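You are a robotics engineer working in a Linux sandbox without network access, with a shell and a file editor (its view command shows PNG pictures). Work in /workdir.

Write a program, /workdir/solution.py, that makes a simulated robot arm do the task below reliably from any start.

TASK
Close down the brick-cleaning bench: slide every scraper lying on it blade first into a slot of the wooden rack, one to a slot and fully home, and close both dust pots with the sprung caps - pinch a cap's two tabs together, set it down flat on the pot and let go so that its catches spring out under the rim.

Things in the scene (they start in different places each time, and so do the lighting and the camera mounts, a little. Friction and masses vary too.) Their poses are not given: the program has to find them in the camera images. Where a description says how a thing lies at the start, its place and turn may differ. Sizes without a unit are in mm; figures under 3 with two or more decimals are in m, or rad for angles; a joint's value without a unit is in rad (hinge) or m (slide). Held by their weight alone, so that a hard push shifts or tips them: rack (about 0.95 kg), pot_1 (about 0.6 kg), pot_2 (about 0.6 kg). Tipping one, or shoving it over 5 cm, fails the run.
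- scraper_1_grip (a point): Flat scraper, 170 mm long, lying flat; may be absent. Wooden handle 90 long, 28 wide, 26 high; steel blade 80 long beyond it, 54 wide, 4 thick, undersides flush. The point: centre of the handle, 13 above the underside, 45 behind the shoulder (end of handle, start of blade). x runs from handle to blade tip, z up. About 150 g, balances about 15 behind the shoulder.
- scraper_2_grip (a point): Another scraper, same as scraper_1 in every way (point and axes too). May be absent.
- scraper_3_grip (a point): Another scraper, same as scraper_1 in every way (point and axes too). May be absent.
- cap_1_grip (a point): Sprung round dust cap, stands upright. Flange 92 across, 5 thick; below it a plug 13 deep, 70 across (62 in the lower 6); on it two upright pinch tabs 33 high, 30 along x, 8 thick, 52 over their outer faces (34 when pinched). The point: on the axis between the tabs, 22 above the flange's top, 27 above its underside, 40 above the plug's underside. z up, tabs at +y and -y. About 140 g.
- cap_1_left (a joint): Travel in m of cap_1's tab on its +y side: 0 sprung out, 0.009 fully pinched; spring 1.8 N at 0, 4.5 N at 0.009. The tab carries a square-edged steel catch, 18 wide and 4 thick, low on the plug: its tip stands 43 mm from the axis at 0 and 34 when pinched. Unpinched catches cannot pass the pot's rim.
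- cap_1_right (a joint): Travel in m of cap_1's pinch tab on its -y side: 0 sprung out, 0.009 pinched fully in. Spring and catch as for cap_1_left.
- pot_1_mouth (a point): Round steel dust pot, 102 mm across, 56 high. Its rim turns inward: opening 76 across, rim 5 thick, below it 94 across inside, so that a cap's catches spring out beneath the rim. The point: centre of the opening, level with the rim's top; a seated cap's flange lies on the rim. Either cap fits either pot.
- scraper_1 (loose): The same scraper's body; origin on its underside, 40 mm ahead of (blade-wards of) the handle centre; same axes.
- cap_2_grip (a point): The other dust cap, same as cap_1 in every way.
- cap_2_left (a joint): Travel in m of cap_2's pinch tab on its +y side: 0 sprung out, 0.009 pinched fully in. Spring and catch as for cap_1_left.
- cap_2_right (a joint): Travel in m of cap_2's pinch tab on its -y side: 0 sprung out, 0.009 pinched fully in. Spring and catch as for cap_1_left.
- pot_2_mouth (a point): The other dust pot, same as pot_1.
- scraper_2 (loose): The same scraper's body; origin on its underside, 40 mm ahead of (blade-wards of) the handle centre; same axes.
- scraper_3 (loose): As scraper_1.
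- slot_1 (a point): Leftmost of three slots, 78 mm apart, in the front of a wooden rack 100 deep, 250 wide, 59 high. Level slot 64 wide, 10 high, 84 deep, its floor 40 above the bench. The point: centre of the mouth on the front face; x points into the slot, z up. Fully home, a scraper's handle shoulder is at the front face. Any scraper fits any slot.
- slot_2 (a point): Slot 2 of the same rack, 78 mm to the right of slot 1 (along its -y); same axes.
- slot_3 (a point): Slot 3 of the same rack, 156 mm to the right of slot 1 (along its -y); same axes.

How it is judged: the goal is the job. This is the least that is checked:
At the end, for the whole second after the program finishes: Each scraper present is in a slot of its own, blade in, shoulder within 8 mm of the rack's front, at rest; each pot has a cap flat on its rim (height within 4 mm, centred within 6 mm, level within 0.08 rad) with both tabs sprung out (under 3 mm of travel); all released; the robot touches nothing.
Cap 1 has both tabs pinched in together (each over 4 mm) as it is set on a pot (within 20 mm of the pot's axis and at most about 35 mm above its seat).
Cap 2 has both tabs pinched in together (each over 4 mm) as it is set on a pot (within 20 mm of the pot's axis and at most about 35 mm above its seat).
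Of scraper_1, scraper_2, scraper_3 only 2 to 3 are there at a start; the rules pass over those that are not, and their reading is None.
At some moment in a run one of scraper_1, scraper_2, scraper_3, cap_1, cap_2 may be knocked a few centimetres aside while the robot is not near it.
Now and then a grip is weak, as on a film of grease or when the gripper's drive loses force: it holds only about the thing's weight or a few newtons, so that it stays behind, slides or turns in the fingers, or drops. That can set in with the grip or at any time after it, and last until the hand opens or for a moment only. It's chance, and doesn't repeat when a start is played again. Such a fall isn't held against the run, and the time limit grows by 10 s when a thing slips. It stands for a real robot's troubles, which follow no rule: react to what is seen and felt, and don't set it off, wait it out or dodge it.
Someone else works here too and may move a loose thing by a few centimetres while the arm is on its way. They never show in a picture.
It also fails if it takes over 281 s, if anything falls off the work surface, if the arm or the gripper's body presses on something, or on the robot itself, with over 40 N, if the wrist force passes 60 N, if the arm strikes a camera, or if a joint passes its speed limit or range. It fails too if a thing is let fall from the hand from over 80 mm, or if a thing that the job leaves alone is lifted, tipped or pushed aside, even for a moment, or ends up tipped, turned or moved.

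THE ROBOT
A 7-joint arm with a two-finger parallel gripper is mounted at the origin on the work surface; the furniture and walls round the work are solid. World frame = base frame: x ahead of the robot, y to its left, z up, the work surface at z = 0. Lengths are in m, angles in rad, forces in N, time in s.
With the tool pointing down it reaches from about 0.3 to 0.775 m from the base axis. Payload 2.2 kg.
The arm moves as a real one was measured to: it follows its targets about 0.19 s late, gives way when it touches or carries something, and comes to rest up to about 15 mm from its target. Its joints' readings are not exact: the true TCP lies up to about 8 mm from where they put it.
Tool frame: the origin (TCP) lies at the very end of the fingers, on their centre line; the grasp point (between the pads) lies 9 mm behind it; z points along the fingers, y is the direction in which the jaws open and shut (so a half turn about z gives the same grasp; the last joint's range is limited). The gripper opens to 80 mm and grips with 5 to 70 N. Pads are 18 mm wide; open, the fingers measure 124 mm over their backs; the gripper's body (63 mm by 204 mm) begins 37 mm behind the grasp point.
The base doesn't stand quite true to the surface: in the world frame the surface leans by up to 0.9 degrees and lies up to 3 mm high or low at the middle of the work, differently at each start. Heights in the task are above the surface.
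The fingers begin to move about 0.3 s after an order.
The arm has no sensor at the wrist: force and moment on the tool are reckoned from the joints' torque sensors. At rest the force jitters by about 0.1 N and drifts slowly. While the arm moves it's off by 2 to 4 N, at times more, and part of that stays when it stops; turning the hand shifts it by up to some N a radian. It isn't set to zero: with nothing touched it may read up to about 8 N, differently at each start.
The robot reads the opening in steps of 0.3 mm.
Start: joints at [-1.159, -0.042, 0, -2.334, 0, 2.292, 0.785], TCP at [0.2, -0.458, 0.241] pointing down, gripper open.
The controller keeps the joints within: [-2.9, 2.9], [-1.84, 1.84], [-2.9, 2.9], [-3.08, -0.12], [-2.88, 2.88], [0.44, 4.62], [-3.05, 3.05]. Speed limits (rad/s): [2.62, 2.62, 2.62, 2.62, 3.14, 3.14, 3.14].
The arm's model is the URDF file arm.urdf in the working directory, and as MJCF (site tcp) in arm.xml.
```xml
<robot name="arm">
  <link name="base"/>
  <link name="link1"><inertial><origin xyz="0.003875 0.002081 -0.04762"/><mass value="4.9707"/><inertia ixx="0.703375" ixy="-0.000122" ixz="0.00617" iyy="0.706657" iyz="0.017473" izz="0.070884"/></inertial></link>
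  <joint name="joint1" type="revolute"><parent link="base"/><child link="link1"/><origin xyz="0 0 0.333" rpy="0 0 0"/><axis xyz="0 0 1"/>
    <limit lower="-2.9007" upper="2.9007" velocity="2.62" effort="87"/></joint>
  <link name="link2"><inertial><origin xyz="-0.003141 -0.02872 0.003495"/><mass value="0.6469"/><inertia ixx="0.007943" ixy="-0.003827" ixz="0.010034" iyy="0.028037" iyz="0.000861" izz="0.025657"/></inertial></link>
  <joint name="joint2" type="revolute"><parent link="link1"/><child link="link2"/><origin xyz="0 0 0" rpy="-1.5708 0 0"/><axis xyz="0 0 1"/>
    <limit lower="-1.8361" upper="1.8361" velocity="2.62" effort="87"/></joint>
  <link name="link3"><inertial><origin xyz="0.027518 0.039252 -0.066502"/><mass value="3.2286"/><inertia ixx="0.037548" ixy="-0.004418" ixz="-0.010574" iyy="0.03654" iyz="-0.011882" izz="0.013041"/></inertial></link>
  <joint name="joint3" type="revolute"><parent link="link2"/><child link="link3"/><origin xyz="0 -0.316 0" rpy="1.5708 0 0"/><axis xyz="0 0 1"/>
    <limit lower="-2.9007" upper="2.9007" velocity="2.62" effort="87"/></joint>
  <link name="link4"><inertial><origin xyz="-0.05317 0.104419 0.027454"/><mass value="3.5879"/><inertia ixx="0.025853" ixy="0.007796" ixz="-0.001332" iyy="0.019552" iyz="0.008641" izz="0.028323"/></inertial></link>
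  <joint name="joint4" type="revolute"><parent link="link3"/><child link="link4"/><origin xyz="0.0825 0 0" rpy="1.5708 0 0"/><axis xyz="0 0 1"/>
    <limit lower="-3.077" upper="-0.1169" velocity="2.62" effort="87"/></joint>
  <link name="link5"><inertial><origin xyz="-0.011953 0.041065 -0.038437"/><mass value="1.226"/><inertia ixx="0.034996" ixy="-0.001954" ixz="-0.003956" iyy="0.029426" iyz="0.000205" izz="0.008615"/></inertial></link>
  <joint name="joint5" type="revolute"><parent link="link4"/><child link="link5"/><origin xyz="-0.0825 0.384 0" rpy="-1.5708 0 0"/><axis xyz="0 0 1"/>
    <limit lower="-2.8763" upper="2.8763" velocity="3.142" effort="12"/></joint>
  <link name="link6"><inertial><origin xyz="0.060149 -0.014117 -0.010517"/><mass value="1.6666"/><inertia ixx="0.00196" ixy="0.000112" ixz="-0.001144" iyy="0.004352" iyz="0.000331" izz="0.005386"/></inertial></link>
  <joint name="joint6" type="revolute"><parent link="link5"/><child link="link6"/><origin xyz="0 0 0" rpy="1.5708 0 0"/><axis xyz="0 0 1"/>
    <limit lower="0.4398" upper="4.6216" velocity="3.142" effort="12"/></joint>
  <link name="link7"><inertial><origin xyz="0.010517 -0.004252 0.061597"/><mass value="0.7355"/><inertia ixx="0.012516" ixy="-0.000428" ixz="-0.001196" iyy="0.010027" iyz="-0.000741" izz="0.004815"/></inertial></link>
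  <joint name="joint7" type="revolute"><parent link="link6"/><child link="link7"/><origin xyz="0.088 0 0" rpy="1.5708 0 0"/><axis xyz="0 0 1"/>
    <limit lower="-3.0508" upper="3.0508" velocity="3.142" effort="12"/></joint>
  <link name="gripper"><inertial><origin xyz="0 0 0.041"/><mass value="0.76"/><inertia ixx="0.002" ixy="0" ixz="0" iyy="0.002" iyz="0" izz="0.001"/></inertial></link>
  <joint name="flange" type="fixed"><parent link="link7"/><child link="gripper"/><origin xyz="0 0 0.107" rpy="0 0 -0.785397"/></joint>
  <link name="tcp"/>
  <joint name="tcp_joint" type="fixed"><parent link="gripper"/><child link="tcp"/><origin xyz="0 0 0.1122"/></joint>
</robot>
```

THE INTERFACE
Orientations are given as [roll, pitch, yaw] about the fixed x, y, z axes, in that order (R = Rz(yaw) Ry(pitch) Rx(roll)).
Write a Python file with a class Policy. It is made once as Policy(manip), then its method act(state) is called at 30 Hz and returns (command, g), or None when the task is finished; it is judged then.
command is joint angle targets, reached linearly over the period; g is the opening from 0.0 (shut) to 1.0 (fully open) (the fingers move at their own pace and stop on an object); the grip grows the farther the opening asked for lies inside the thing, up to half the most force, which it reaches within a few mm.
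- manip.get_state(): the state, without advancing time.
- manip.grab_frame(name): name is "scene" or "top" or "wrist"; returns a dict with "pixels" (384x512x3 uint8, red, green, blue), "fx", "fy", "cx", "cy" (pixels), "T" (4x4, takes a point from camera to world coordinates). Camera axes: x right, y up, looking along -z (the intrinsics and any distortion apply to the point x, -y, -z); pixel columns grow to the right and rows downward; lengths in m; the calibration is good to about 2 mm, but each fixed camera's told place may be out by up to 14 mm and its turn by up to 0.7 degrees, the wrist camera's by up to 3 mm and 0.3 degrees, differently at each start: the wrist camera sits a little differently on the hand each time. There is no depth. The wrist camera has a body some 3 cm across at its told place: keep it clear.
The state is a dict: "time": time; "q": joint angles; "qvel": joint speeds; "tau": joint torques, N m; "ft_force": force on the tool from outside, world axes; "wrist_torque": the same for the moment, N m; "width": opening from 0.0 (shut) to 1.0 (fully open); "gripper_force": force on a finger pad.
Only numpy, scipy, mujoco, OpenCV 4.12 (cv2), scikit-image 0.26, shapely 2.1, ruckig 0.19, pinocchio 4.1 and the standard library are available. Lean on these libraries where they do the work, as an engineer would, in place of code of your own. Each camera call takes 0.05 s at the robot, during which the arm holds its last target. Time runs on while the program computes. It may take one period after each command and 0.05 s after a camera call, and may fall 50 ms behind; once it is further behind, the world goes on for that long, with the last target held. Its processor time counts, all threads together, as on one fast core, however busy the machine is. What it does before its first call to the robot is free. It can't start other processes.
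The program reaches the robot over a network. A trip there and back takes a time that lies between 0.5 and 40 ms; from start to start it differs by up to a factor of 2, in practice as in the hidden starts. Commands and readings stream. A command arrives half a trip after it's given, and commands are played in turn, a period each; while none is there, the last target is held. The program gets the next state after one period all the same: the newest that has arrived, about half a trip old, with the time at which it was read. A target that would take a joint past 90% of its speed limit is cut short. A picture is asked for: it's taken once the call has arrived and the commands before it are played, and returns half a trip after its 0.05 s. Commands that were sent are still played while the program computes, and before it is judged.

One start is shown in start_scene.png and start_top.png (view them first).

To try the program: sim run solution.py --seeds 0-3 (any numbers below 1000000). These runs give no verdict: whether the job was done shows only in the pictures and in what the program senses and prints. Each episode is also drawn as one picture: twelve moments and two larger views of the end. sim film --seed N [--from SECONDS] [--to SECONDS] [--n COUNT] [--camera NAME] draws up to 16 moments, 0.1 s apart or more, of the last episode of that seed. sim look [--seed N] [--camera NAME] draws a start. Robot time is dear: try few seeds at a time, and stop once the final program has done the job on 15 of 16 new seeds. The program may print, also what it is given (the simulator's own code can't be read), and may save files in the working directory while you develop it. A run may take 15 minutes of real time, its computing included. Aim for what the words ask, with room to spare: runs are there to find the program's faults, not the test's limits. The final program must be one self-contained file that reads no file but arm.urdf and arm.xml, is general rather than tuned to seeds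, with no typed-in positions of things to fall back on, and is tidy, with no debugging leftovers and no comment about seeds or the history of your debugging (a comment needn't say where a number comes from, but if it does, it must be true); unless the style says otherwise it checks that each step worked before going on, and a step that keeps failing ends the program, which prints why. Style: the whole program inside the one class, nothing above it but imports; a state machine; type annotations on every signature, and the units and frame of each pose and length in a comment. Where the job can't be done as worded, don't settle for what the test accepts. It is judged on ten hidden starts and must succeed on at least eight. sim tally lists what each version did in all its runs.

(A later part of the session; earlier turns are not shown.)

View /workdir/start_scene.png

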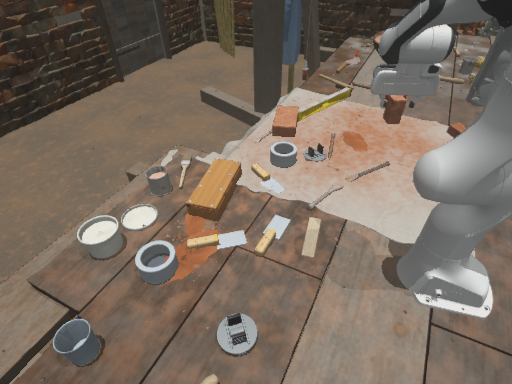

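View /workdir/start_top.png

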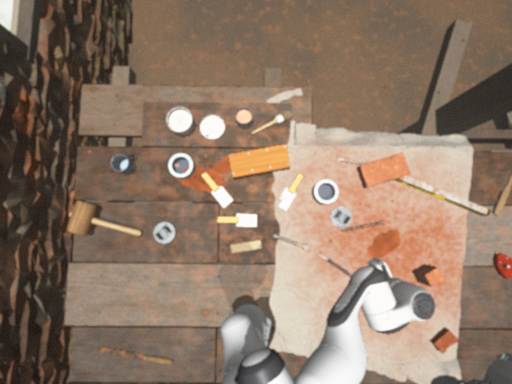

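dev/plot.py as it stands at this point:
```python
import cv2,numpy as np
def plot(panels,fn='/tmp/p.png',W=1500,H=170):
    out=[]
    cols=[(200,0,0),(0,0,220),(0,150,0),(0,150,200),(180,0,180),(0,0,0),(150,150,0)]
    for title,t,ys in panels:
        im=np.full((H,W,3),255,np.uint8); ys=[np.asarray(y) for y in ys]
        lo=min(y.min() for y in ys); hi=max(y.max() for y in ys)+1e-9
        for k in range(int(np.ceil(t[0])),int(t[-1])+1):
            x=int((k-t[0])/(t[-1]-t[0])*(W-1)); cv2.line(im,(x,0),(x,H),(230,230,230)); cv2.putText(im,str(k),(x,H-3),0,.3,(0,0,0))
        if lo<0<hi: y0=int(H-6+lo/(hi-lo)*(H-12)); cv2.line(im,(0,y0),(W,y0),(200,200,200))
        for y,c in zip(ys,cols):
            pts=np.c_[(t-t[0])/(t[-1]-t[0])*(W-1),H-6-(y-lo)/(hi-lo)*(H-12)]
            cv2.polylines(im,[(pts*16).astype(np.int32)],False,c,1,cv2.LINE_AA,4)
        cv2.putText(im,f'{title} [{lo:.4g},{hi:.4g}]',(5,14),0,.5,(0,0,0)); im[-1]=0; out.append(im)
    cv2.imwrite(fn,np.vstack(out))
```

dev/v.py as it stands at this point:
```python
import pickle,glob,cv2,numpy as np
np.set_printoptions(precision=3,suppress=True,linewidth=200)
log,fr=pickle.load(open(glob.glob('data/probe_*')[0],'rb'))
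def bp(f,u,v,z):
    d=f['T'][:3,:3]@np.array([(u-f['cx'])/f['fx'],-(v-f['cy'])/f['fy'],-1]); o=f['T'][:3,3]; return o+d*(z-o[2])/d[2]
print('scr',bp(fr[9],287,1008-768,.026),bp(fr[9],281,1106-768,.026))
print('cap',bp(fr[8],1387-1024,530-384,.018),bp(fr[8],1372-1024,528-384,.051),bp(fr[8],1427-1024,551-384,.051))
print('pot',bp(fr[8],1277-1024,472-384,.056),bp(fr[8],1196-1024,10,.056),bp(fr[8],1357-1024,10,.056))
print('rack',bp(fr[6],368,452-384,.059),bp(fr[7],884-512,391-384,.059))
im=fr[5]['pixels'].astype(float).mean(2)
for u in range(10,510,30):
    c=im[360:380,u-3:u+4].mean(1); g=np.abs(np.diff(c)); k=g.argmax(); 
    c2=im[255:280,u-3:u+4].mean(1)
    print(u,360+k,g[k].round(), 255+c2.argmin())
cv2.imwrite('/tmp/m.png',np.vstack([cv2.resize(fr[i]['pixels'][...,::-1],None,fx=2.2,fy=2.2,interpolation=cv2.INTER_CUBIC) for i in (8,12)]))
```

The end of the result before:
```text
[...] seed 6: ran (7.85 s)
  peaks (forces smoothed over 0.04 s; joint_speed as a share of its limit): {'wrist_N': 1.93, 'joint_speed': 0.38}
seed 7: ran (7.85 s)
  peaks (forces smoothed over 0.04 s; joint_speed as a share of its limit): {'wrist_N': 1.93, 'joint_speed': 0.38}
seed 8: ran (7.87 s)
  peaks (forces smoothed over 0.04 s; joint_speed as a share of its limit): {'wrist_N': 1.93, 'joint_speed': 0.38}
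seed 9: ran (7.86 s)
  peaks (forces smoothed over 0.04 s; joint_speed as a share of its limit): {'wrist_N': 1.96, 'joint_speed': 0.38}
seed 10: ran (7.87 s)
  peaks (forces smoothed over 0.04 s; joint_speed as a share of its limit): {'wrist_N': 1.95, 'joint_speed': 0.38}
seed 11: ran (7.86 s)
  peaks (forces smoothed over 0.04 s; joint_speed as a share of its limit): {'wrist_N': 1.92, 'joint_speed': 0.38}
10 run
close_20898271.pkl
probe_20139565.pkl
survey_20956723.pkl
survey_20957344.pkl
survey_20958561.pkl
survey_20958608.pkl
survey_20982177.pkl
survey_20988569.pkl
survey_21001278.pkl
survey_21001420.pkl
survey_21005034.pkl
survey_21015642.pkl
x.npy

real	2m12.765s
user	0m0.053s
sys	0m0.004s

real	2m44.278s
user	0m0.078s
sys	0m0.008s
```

```bash
cd /workdir; cat > dev/v.py <<'EOF'
import pickle,glob,cv2,numpy as np,sys
sys.path.insert(0,'dev'); from plot import plot
def mont(ims,n,fn):
    ims=list(ims)
    while len(ims)%n: ims.append(ims[0]*0)
    cv2.imwrite(fn,np.vstack([np.hstack(ims[i:i+n]) for i in range(0,len(ims),n)]))
if __name__=='__main__':
  log,fr=pickle.load(open(glob.glob('data/close_*')[0],'rb'))
  ims=[cv2.putText(f['pixels'][...,::-1].copy(),str(i),(5,20),0,.7,(0,255,0),2) for i,f in enumerate(fr)]
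  mont(ims[6:18],3,'/tmp/m.png'); mont(ims[18:],3,'/tmp/m2.png')
  t=np.array([l[0]['time'] for l in log]); E=np.array([l[4] for l in log])*1e3; F=np.array([l[0]['ft_force'] for l in log])
  plot([('p',t,np.clip(E[:,:3].T,-5,5)),('r',t,np.clip(E[:,3:].T,-20,20)),('F',t,F.T),('M',t,np.array([l[0]['wrist_torque'] for l in log]).T),('I',t,np.array([l[5] for l in log]).T)],H=250)
  ims=[]
  for fn in sorted(glob.glob('data/survey_*')):
    ims+=[f['pixels'][...,::-1] for f in pickle.load(open(fn,'rb'))[1][5:2:-1]]
  mont(ims[:15],3,'/tmp/m3.png'); mont(ims[15:],3,'/tmp/m4.png')
EOF
python dev/v.py
```

View /tmp/m.png

View /tmp/m2.png

View /tmp/p.png

View /tmp/m3.png

View /tmp/m4.png

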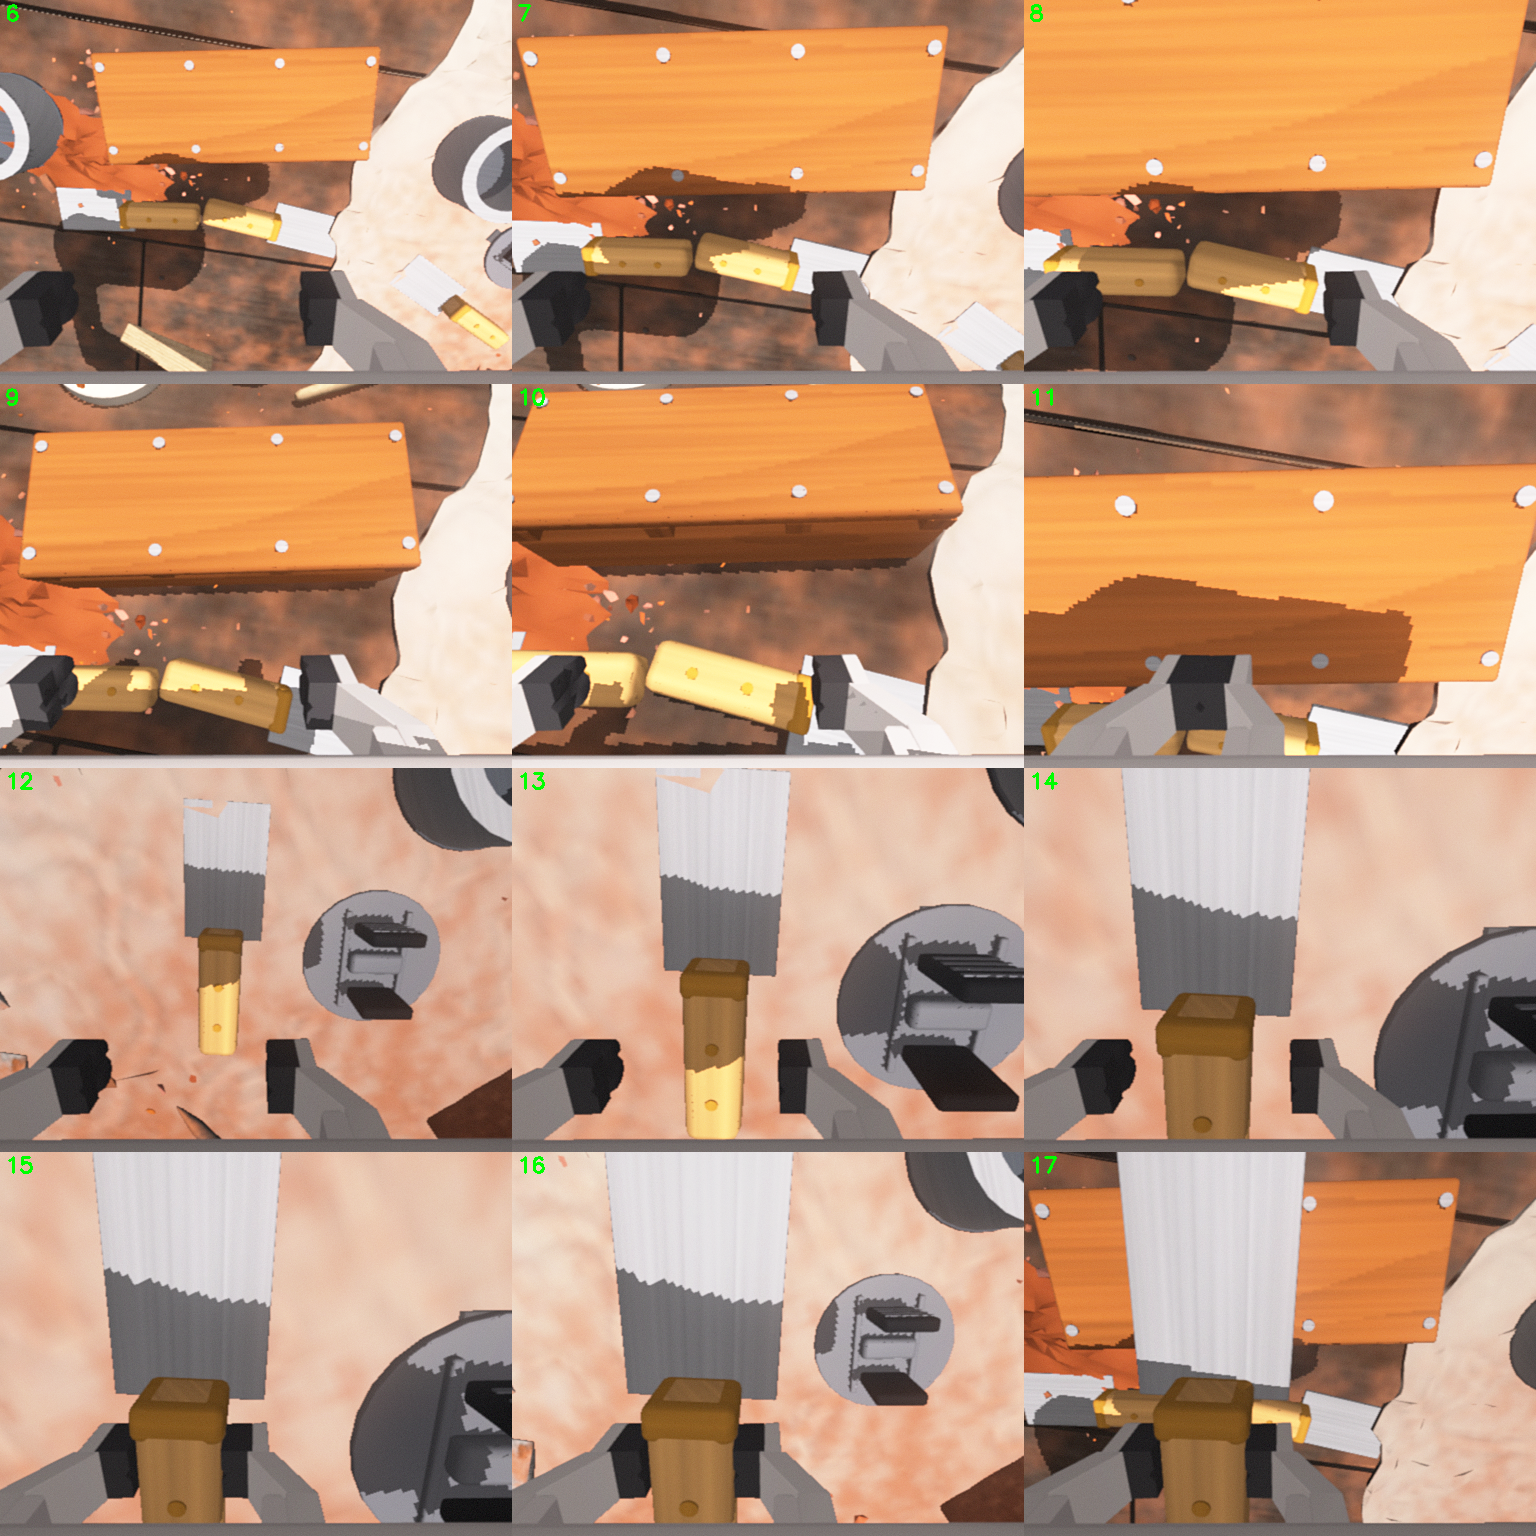

